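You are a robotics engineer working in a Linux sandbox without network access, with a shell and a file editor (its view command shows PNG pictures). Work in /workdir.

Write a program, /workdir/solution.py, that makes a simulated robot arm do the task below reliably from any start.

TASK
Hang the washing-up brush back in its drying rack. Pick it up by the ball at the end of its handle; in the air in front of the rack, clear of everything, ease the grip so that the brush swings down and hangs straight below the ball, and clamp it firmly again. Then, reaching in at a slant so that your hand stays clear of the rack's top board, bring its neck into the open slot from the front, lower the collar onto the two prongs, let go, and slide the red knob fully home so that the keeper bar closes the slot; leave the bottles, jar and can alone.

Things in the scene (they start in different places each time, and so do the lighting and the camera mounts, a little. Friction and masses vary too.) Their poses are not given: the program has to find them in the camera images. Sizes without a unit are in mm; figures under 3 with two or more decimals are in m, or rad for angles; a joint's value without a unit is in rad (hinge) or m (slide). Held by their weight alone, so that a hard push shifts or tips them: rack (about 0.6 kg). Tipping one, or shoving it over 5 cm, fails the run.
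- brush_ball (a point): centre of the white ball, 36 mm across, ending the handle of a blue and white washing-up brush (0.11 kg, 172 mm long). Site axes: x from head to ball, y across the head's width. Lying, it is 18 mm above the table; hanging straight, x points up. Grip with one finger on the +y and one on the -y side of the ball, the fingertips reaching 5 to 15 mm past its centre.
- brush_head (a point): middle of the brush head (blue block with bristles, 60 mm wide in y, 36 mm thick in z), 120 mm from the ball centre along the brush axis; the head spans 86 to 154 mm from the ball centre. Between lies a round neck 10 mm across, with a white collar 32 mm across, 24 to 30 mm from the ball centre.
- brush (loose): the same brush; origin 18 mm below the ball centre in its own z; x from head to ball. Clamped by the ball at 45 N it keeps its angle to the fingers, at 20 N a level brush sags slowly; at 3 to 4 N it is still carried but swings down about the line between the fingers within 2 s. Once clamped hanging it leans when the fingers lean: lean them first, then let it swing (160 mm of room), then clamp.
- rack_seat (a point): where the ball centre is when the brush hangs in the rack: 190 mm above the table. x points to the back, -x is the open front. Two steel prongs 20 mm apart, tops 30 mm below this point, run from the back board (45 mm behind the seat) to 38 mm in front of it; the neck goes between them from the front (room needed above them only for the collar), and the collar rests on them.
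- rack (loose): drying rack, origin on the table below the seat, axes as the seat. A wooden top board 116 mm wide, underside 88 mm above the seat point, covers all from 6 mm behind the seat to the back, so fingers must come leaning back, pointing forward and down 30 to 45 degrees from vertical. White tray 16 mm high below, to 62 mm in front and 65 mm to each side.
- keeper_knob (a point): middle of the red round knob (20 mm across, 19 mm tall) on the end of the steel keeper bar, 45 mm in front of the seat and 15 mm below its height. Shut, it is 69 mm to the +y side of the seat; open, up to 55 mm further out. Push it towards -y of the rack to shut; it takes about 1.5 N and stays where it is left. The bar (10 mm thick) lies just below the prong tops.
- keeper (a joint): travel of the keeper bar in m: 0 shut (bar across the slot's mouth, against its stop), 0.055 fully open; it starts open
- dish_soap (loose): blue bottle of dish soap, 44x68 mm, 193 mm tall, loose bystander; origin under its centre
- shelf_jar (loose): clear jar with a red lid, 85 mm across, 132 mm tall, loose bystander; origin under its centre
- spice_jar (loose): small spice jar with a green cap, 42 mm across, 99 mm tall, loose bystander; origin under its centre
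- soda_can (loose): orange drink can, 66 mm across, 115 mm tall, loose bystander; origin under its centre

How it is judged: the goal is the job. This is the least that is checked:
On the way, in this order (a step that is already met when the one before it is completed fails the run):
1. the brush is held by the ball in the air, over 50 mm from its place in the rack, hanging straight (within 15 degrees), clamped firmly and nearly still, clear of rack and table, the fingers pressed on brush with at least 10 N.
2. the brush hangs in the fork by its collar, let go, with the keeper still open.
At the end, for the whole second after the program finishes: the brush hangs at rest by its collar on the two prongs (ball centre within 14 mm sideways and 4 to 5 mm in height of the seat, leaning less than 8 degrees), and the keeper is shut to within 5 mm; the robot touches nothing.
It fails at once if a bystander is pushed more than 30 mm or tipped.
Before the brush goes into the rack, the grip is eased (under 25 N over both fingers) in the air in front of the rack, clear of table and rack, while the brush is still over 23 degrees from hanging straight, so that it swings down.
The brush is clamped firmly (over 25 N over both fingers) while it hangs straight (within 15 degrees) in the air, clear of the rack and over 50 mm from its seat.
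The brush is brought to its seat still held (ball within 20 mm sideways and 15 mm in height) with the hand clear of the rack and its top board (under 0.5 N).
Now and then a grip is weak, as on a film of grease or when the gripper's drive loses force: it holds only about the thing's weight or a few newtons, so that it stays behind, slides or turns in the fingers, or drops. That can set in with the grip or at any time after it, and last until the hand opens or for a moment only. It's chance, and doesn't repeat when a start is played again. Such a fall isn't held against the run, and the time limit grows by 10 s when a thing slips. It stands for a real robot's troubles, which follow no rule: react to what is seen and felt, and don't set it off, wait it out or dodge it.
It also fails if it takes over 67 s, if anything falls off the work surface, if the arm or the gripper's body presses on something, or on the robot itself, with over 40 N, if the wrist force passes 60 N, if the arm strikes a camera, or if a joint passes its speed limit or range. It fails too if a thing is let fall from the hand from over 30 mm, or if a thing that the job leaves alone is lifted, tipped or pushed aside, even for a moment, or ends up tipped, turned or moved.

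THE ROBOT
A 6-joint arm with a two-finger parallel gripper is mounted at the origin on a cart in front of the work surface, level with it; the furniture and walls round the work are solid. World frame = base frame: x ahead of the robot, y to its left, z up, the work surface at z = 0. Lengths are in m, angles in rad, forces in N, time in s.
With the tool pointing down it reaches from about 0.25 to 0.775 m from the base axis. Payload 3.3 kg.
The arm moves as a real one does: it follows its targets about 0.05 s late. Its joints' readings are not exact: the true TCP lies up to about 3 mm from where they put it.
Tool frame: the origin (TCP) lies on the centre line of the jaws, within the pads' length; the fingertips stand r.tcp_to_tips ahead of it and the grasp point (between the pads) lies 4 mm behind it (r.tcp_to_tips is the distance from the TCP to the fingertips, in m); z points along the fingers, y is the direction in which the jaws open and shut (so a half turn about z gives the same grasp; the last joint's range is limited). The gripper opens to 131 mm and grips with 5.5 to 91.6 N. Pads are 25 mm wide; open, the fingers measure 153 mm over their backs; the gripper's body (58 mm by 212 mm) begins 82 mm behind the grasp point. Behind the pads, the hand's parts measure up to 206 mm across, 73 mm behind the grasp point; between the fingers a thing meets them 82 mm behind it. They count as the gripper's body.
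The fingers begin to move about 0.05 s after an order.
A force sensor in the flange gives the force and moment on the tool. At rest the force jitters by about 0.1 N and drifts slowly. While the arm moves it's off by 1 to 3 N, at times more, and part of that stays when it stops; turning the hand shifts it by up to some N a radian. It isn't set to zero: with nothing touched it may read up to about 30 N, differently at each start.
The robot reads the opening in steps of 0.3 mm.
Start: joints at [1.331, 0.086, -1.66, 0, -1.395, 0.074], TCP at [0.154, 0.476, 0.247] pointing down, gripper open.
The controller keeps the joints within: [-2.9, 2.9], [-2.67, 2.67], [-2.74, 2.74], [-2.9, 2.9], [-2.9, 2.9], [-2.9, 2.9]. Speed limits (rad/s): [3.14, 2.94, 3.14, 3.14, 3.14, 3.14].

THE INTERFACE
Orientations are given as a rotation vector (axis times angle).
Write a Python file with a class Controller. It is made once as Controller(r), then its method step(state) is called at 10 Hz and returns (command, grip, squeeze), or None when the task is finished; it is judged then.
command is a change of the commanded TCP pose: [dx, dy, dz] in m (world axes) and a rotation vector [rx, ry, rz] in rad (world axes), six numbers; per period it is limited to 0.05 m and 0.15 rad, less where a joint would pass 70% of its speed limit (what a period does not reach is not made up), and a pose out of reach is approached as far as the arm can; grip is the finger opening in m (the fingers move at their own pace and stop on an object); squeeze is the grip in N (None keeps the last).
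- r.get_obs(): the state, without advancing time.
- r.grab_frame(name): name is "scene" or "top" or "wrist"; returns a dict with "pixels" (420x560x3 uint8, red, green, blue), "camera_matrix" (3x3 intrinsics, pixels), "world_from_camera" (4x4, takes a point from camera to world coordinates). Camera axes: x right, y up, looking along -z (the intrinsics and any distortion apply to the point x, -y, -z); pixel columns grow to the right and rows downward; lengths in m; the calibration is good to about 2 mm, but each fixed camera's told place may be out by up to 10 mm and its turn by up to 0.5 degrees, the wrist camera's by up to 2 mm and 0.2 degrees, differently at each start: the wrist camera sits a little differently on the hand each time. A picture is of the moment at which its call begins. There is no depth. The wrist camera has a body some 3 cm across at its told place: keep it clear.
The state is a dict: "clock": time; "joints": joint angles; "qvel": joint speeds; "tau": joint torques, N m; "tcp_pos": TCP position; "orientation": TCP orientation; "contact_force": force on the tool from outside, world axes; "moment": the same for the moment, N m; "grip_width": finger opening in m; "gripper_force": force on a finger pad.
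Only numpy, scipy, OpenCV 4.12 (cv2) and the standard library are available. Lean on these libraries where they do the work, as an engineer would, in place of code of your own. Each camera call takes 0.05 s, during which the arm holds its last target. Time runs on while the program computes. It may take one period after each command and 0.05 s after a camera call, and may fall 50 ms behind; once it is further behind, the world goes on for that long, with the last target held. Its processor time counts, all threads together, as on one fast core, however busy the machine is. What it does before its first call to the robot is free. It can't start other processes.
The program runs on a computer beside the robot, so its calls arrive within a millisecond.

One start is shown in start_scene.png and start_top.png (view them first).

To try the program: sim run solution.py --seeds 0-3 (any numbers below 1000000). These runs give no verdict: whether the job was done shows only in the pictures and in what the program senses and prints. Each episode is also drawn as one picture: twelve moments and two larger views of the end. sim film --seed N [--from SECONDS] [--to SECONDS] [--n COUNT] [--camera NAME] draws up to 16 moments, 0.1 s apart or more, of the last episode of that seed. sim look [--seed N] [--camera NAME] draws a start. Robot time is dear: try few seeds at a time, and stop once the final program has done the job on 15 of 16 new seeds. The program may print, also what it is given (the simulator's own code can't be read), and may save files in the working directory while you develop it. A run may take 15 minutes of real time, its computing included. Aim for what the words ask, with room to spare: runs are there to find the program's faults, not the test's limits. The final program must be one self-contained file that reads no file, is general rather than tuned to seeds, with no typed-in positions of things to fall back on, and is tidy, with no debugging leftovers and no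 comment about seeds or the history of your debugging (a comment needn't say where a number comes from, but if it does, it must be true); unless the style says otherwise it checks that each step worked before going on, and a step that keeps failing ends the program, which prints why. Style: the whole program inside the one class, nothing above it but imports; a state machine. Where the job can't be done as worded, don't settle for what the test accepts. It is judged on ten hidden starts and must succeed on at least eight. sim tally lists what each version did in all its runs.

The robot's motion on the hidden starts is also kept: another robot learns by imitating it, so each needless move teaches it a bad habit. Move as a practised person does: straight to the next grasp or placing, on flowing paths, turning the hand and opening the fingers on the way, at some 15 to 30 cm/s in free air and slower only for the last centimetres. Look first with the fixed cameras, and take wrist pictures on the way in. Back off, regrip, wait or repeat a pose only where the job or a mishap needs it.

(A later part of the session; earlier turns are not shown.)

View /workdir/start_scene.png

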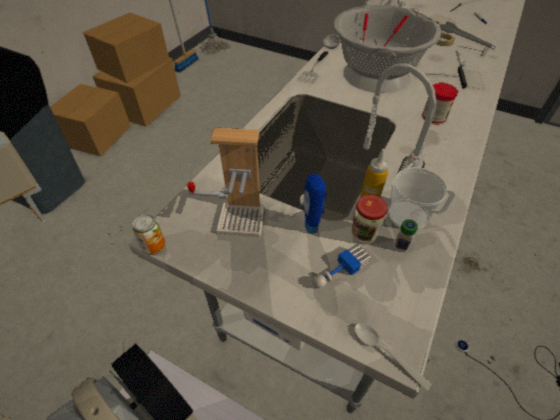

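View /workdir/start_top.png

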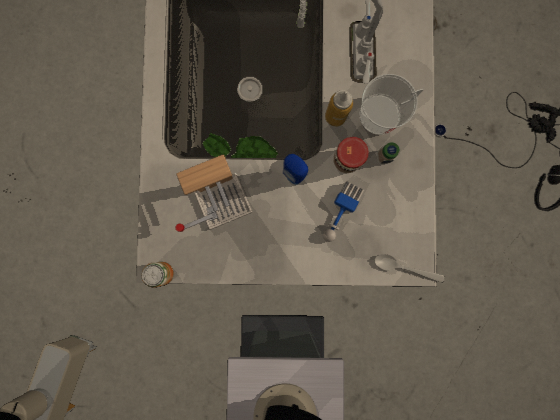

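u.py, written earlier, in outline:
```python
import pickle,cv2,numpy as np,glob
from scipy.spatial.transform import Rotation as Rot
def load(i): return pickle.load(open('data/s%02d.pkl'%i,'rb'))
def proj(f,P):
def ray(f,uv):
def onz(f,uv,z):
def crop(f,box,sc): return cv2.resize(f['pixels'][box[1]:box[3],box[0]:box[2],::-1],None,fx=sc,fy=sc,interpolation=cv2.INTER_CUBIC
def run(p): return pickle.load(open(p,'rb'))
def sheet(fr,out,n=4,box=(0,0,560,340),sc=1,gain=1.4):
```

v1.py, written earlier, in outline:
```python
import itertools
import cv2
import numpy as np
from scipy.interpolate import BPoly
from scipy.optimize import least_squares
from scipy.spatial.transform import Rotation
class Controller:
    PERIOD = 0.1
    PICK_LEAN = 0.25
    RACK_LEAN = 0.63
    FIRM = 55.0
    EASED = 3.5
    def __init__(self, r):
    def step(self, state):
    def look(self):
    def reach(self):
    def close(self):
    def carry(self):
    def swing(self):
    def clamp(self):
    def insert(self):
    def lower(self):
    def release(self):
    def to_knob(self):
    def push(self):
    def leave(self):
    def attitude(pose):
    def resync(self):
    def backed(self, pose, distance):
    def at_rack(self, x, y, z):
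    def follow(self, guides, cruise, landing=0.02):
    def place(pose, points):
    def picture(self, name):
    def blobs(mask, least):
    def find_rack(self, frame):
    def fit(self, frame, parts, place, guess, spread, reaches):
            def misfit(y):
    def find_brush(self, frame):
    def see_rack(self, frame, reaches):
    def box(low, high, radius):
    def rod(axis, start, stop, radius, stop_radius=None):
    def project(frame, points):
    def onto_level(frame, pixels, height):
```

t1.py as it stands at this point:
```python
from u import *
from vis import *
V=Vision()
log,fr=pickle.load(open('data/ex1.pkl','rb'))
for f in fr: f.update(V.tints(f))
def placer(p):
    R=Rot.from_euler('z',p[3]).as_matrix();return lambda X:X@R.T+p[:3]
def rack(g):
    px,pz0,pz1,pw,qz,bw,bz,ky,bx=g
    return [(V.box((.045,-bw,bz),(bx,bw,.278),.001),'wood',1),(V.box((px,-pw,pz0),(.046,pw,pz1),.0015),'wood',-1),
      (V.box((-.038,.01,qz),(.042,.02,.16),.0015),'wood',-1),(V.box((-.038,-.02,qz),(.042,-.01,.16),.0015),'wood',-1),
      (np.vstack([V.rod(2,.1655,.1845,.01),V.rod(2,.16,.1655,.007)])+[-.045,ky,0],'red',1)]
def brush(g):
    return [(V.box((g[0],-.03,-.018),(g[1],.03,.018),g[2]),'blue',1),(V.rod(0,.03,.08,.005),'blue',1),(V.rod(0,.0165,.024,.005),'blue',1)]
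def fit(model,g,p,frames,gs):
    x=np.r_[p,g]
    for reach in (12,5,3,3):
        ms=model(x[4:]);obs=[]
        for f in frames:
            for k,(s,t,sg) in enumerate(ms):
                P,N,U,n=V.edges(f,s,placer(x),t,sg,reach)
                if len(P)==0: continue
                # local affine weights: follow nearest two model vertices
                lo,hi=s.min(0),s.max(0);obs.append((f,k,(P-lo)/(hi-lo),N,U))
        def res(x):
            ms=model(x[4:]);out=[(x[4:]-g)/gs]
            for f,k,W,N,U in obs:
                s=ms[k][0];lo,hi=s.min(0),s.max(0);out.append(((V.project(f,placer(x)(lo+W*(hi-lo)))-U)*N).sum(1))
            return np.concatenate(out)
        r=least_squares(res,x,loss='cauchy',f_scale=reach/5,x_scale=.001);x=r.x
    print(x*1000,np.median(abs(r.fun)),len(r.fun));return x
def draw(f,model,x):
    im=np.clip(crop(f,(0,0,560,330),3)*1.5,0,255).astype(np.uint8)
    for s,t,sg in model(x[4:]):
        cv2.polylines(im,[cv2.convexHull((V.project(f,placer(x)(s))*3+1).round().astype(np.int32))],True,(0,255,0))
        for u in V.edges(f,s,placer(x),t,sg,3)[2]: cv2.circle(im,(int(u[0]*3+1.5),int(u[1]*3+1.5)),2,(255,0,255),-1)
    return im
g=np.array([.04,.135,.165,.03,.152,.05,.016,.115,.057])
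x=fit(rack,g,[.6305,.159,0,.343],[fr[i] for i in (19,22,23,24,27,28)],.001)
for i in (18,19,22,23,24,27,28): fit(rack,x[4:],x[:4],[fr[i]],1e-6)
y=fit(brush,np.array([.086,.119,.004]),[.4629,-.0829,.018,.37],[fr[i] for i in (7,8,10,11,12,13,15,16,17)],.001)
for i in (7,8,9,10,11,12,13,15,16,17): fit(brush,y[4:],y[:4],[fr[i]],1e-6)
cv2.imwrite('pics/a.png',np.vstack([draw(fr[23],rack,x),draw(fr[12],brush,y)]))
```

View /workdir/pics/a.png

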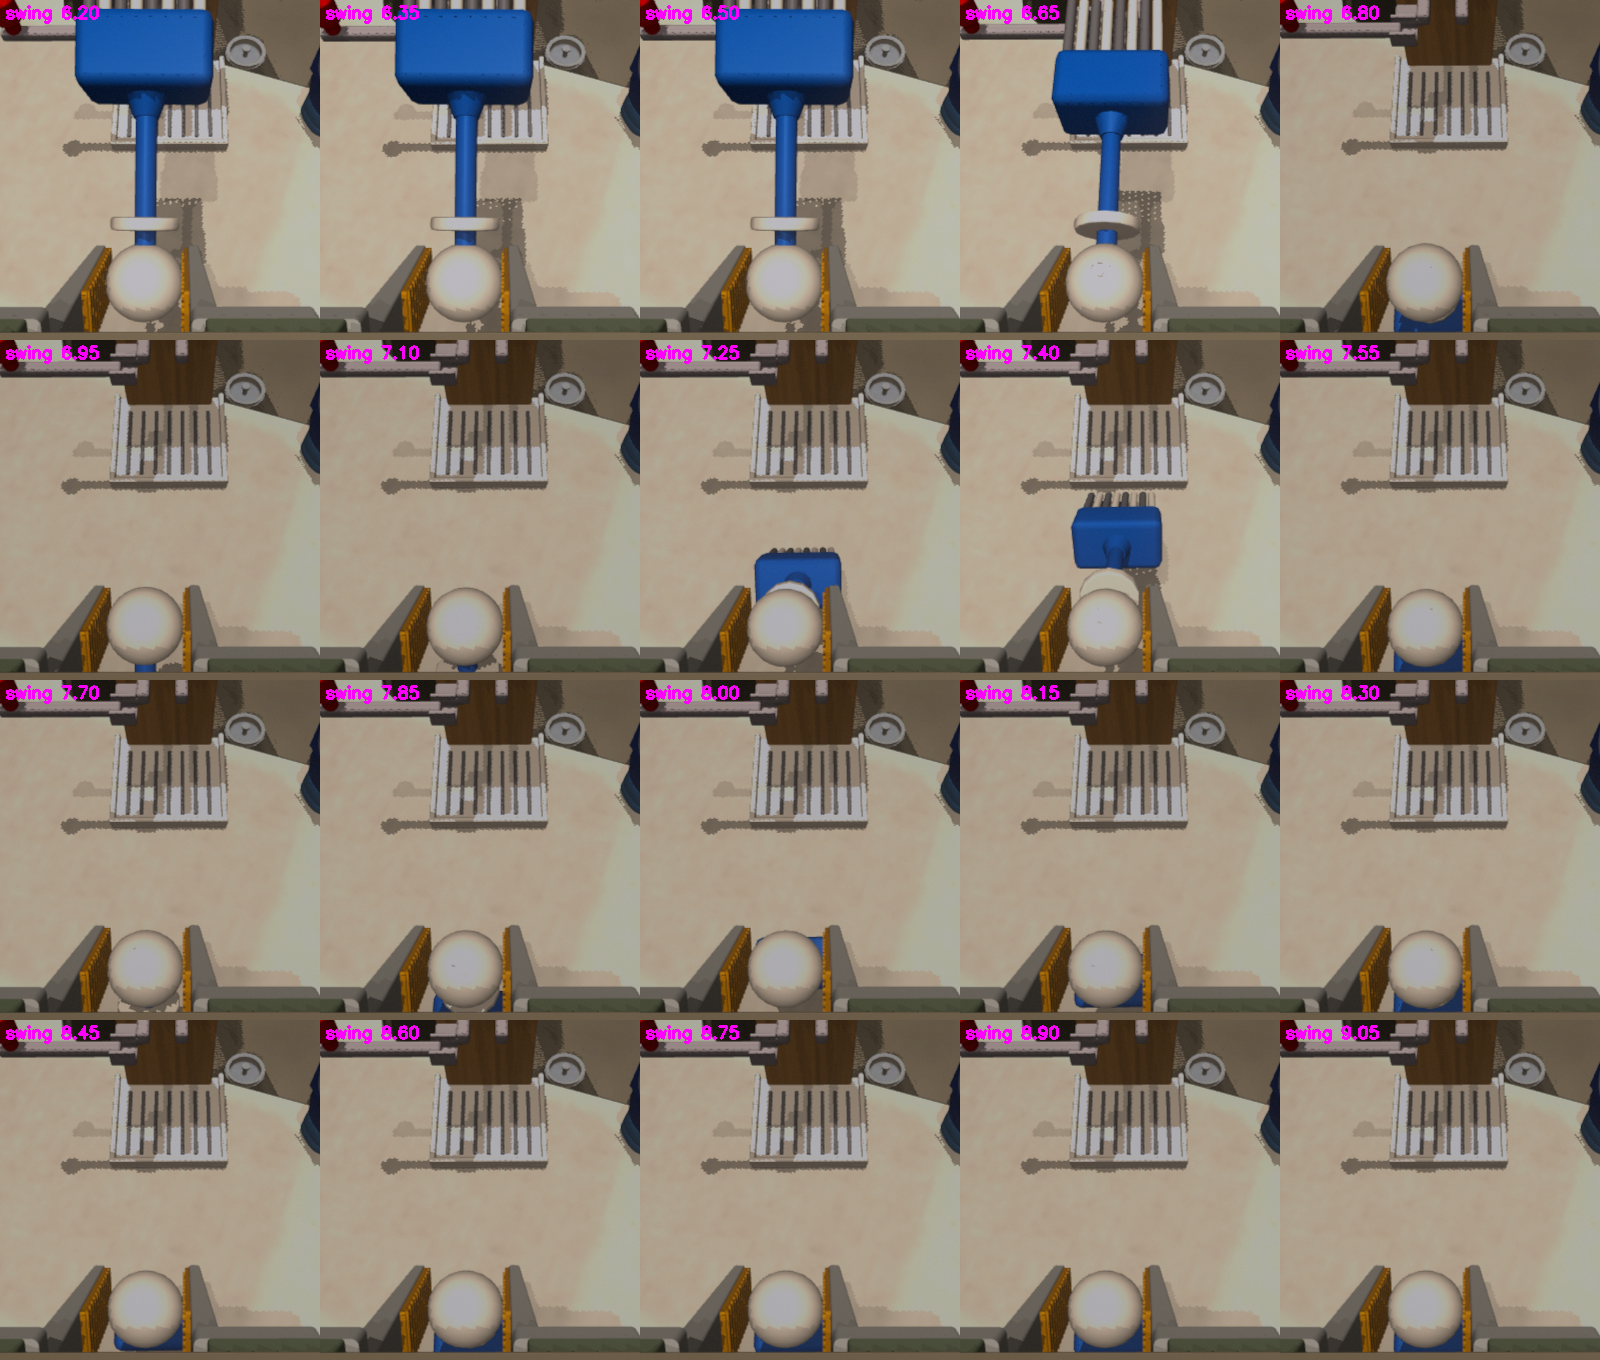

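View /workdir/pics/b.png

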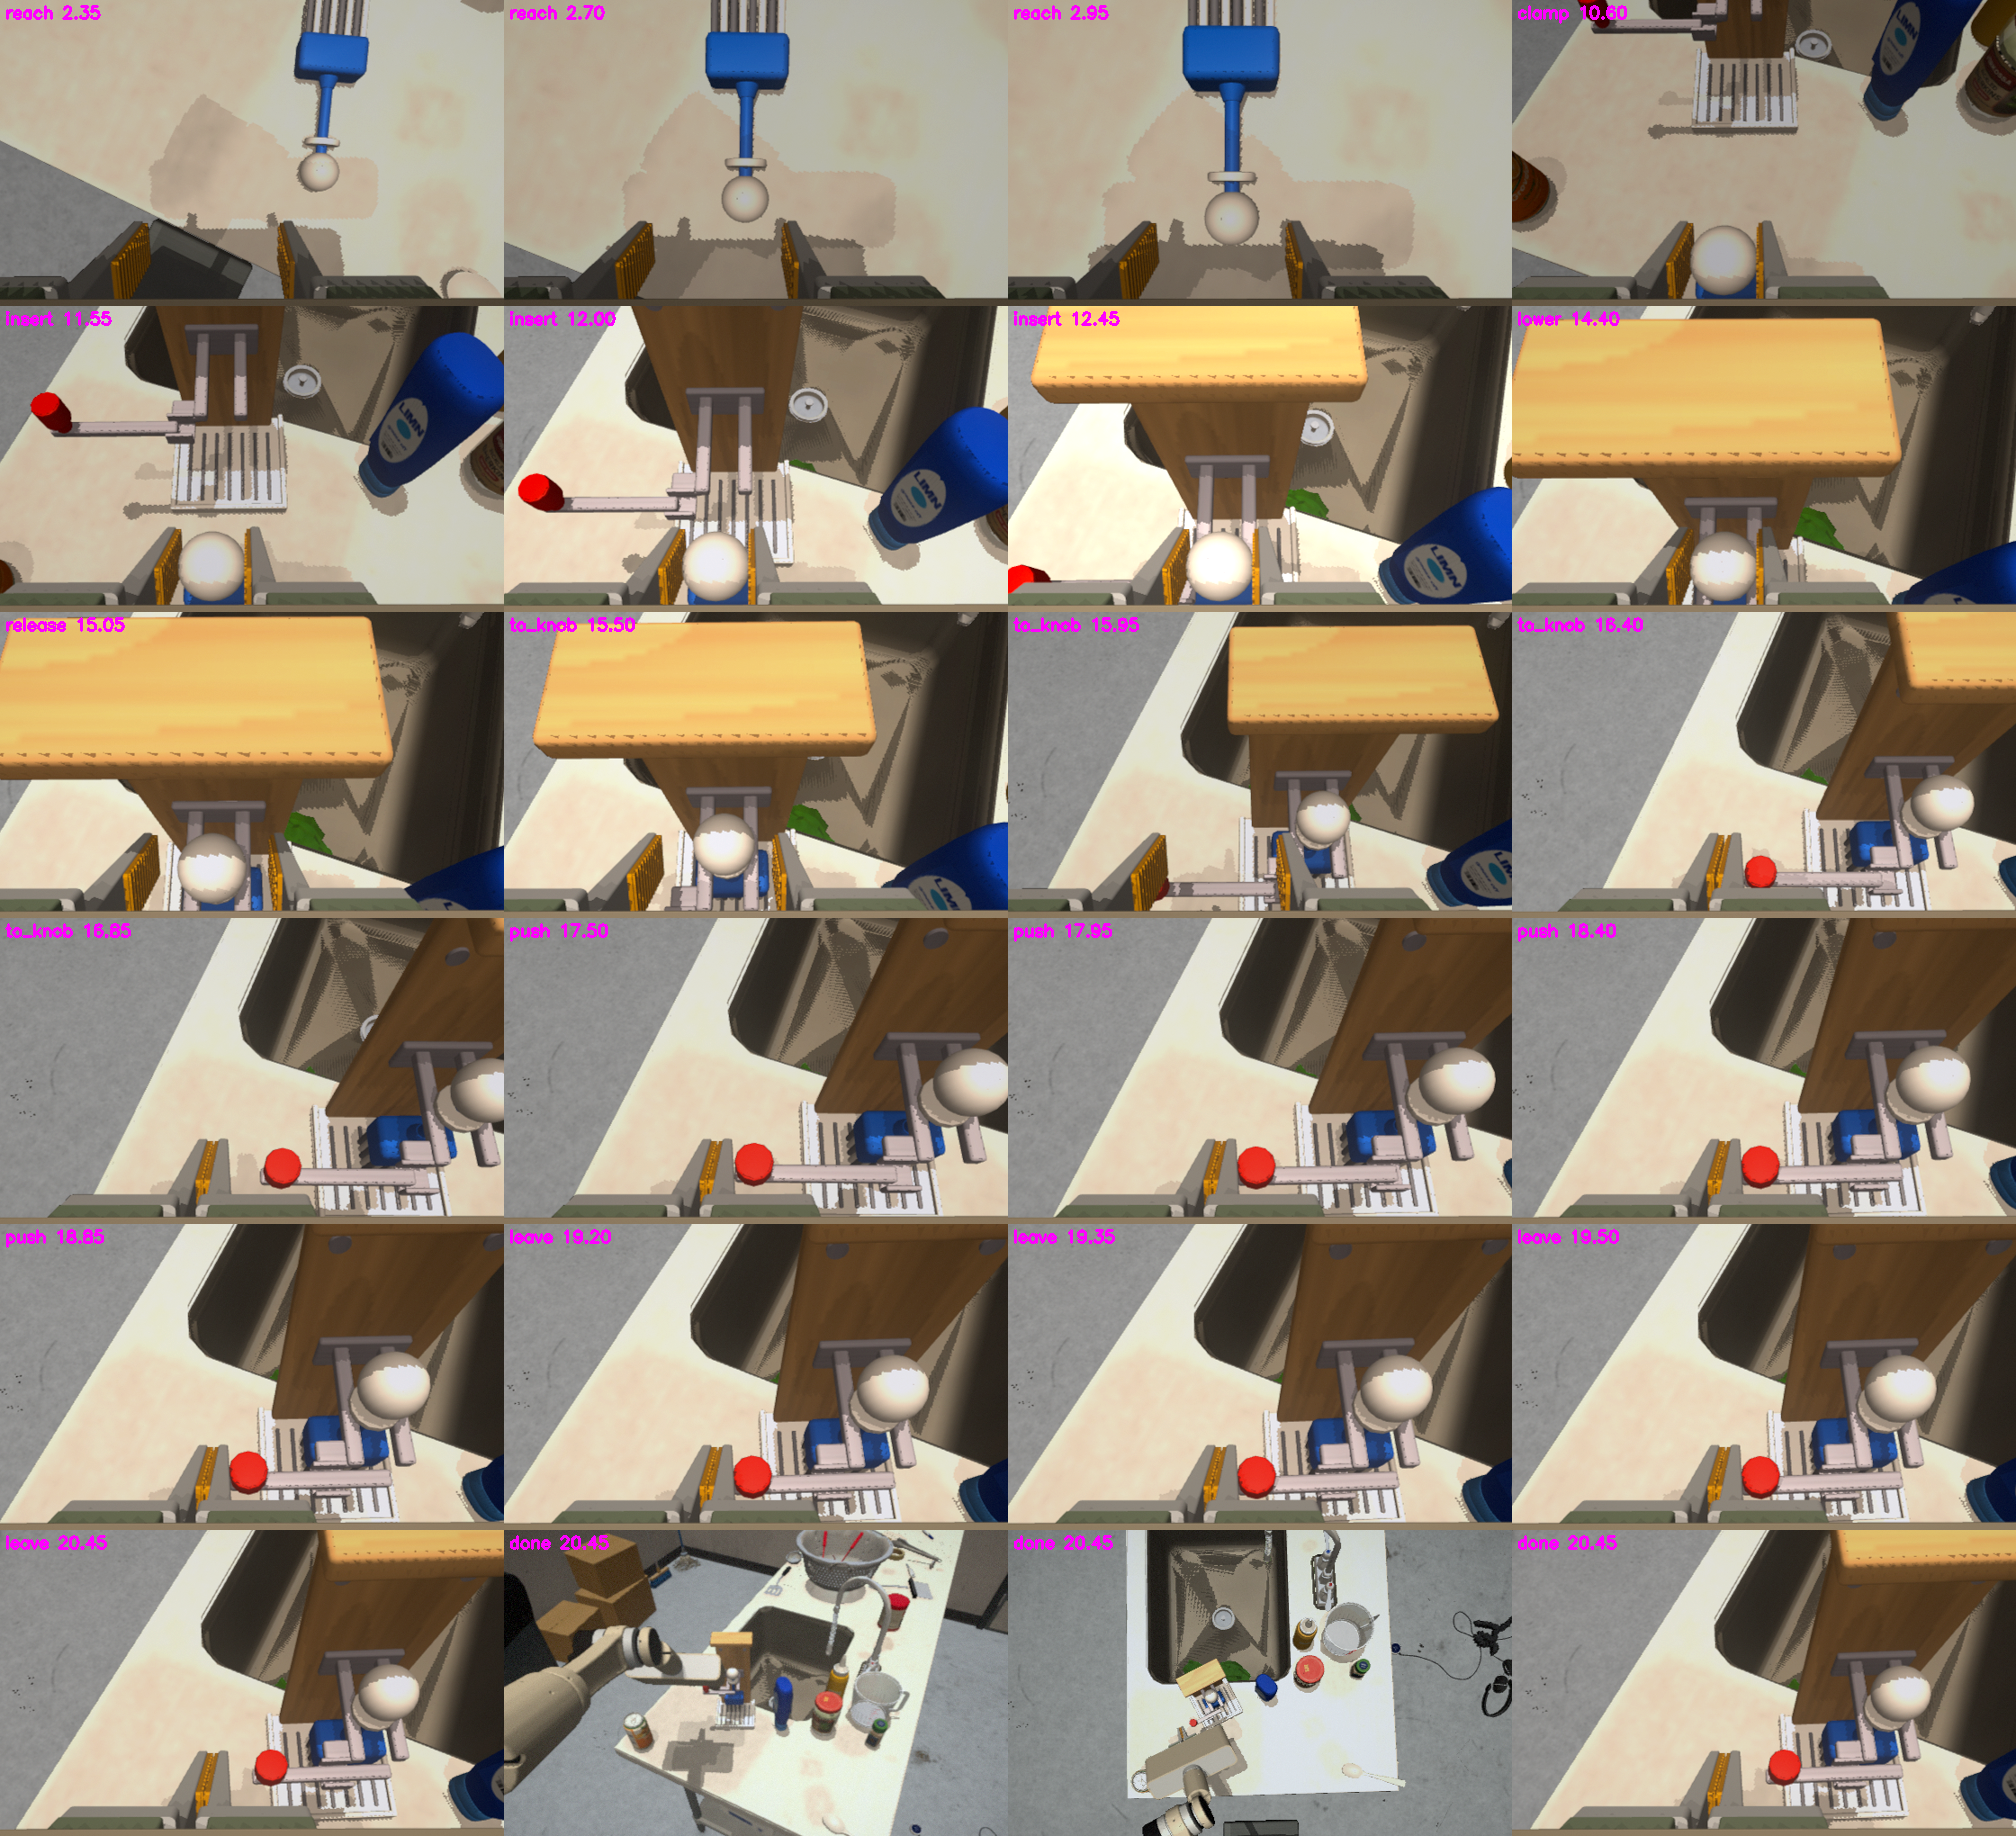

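```bash
cd /workdir; cat > t2.py <<'E'
from u import *
import v1
from scipy.optimize import least_squares
class R:
    def grab_frame(s,n): return s.f
r=R();V=v1.Controller(r)
def pic(f): r.f=f;return V.picture('w')
_,f1=run('data/ex1.pkl');log,f2=run('data/run_5803724469.pkl')
def brush(g):
    return [(V.box((g[0],-g[2],-g[3]),(g[1],g[2],g[3]),.004),'blue',1),(V.rod(0,.03,.076,g[4]),'blue',1),(V.rod(0,.0165,.024,g[4]),'blue',1)]
def fit(model,g,p,frames,gs):
    x=np.r_[p,g]
    for reach in (5,3,3):
        ms=model(x[4:]);obs=[]
        for f in frames:
            for k,(s,t,sg) in enumerate(ms):
                P,N,U,n=V.edges(f,s,lambda q:V.place(x,q),t,sg,reach)
                lo,hi=s.min(0),s.max(0);obs.append((f,k,(P-lo)/(hi-lo),N,U))
        def res(x):
            ms=model(x[4:]);out=[(x[4:]-g)/gs]
            for f,k,W,N,U in obs:
                s=ms[k][0];lo,hi=s.min(0),s.max(0);out.append(((V.project(f,V.place(x,lo+W*(hi-lo)))-U)*N).sum(1))
            return np.concatenate(out)
        r=least_squares(res,x,loss='cauchy',f_scale=.7,x_scale=.001);x=r.x
    print(x*1000,np.median(abs(r.fun)),len(r.fun));return x
F=[pic(f1[i]) for i in (7,8,10,11,12,13,15,16,17)]
y=fit(brush,np.array([.086,.12,.03,.018,.005]),[.4629,-.0829,.018,.37],F,.001)
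for f in F: fit(brush,y[4:],y[:4],[f],1e-6)
# ball circle
def circle(f,c):
    for reach in (8,3,2):
        T=f['world_from_camera'];d=c-T[:3,3];D=np.linalg.norm(d);d/=D;e1=np.cross(d,T[:3,1]);e1/=np.linalg.norm(e1);e2=np.cross(d,e1)
        a=np.linspace(0,6.283,60,endpoint=False);rr=.018*np.sqrt(1-(.018/D)**2)
        P=rr*(np.outer(np.cos(a),e1)+np.outer(np.sin(a),e2))-d*.018**2/D
        uv=V.project(f,c+P);N=uv-V.project(f,c[None]);N/=np.linalg.norm(N,axis=1)[:,None]
        st=np.arange(-reach-2,reach+3);pr=cv2.remap(f['rgb'],(uv[:,None]+N[:,None]*st[:,None]).astype(np.float32),None,cv2.INTER_LINEAR)
        g=np.linalg.norm(pr[:,2:]-pr[:,:-2],axis=2);b=1+g[:,1:-1].argmax(1);i=np.arange(60);b0,b1,b2=g[i,b-1],g[i,b],g[i,b+1]
        ok=(b1>=b0)&(b1>=b2);U=uv+N*(st[b+1]+.5*(b2-b0)/np.maximum(2*b1-b0-b2,1e-6))[:,None]
        s=least_squares(lambda x:((V.project(f,x+P[ok])-U[ok])*N[ok]).sum(1),c,loss='cauchy',f_scale=.5,x_scale=.001);c=s.x
    return c,(abs(s.fun)<1).sum()/60
for f in F: print(circle(f,y[:3].copy()))
for f in f2:
    if f['state'] in('swing','clamp','insert','lower','release'):
        st=f['st'];Rm=Rot.from_rotvec(st['orientation']);c,s=circle(pic(f),st['tcp_pos']+Rm.apply([0,0,-.003]));print(f['state'],'%.2f'%st['clock'],Rm.inv().apply(c-st['tcp_pos'])*1000,round(s,2),c)
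E
python3 t2.py
```

```text
[463.4383 -82.5852  19.1618 376.9641  86.1602 119.0217  29.4112  18.2915   4.6324] 0.2637908295229946 993
[464.4663 -82.4916  17.9304 380.1983  86.1602 119.0217  29.4112  18.2915   4.6324] 0.11476830296024956 101
[464.2238 -82.421   17.3046 375.2103  86.1602 119.0217  29.4112  18.2915   4.6324] 0.11223969491736034 100
[463.5473 -82.5836  18.3926 376.3055  86.1602 119.0217  29.4112  18.2915   4.6324] 0.09320757577368477 103
[463.4391 -82.7027  19.1835 376.0488  86.1602 119.0217  29.4112  18.2915   4.6324] 0.08754478757533454 123
[463.3464 -82.7835  19.4828 375.7776  86.1602 119.0217  29.4112  18.2915   4.6324] 0.11333202136943427 144
[462.9218 -82.4667  19.4553 375.6056  86.1602 119.0217  29.4112  18.2915   4.6324] 0.19357985265671476 148
[463.363  -82.37    19.1743 375.4011  86.1602 119.0217  29.4112  18.2915   4.6324] 0.11777745113773289 123
[464.0035 -82.6394  18.9953 379.3434  86.1602 119.0217  29.4112  18.2915   4.6324] 0.12289149331859042 103
[465.067  -83.1858  17.4371 379.8678  86.1602 119.0217  29.4112  18.2915   4.6324] 0.13862122842777477 92
(array([ 0.4579, -0.0687,  0.0529]), np.float64(0.6166666666666667))
(array([ 0.4623, -0.0815,  0.0265]), np.float64(0.9166666666666666))
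(array([ 0.4628, -0.0831,  0.0242]), np.float64(0.9166666666666666))
(array([ 0.463, -0.083,  0.021]), np.float64(0.9333333333333333))
(array([ 0.463 , -0.083 ,  0.0203]), np.float64(0.7666666666666667))
(array([ 0.463 , -0.0825,  0.0199]), np.float64(0.8333333333333334))
(array([ 0.4634, -0.0818,  0.0223]), np.float64(0.8))
(array([ 0.4617, -0.0767,  0.0381]), np.float64(0.7333333333333333))
(array([ 0.4619, -0.0804,  0.0267]), np.float64(0.6833333333333333))
swing 6.20 [-3.0288 -1.2142 -1.2559] 0.67 [0.3908 0.0791 0.2073]
swing 6.35 [-2.9073 -1.2328 -1.3593] 0.67 [0.391  0.0792 0.2071]
swing 6.50 [-2.9975 -1.2369 -1.2501] 0.65 [0.3908 0.0789 0.2064]
swing 6.65 [-1.2948 -0.6059 -4.4715] 0.73 [0.3906 0.078  0.2094]
swing 6.80 [-1.0465 -0.3246 -4.0272] 0.73 [0.3909 0.0778 0.2084]
swing 6.95 [-2.6207 -0.3974 -4.5326] 0.78 [0.3892 0.0773 0.2074]
swing 7.10 [-3.2144 -0.3821 -3.6969] 0.73 [0.3892 0.0772 0.2063]
swing 7.25 [ 0.0125  0.7621 -7.4016] 0.48 [0.39   0.0763 0.2112]
swing 7.40 [-3.6731 -0.1937 -3.9977] 0.7 [0.3887 0.0769 0.2063]
swing 7.55 [-4.5678 -0.3776 -2.2941] 0.83 [0.3889 0.0771 0.2043]
swing 7.70 [-6.6896 -0.9195  2.4568] 0.77 [0.3898 0.078  0.1993]
swing 7.85 [-4.7795 -0.2375 -3.3363] 0.75 [0.3883 0.0767 0.2051]
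swing 8.00 [-6.9167 -0.9459  2.5434] 0.7 [0.3897 0.078  0.1991]
swing 8.15 [-5.7369 -0.5211 -0.7595] 0.82 [0.3888 0.0772 0.2024]
swing 8.30 [-5.4532 -0.4017 -1.9246] 0.72 [0.3885 0.077  0.2035]
swing 8.45 [-5.623  -0.5122 -1.4115] 0.88 [0.3886 0.0771 0.203 ]
swing 8.60 [-5.433  -0.3967 -1.9298] 0.82 [0.3885 0.077  0.2036]
swing 8.75 [-5.5951 -0.5089 -1.501 ] 0.88 [0.3886 0.0771 0.2031]
swing 8.90 [-5.5299 -0.4775 -1.6462] 0.88 [0.3885 0.0771 0.2033]
swing 9.05 [-5.5059 -0.4833 -1.6827] 0.87 [0.3885 0.0771 0.2033]
swing 9.20 [-5.6069 -0.5198 -1.4714] 0.88 [0.3886 0.0771 0.2031]
swing 9.35 [-5.482  -0.4507 -1.7896] 0.87 [0.3885 0.077  0.2034]
swing 9.50 [-5.5809 -0.5163 -1.5071] 0.9 [0.3886 0.0771 0.2031]
swing 9.65 [-5.5191 -0.4561 -1.6731] 0.87 [0.3885 0.0771 0.2033]
swing 9.80 [-5.5334 -0.5087 -1.5567] 0.9 [0.3886 0.0771 0.2032]
swing 9.95 [-5.537  -0.4927 -1.595 ] 0.88 [0.3886 0.0771 0.2032]
clamp 10.60 [-5.5917 -0.5242 -1.5146] 0.78 [0.3886 0.0771 0.2032]
insert 11.55 [-5.6645 -0.553  -1.3147] 0.8 [0.4824 0.107  0.1991]
insert 12.00 [-5.9406 -0.5646 -0.8912] 0.65 [0.5383 0.1264 0.2012]
insert 12.45 [-5.5362 -0.292  -1.4593] 0.63 [0.5923 0.1447 0.2021]
lower 14.40 [-4.0386  0.6133 -4.0075] 0.52 [0.6254 0.1565 0.1942]
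release 15.05 [-2.2203  0.0752 -5.2223] 0.53 [0.6255 0.1572 0.1937]
```

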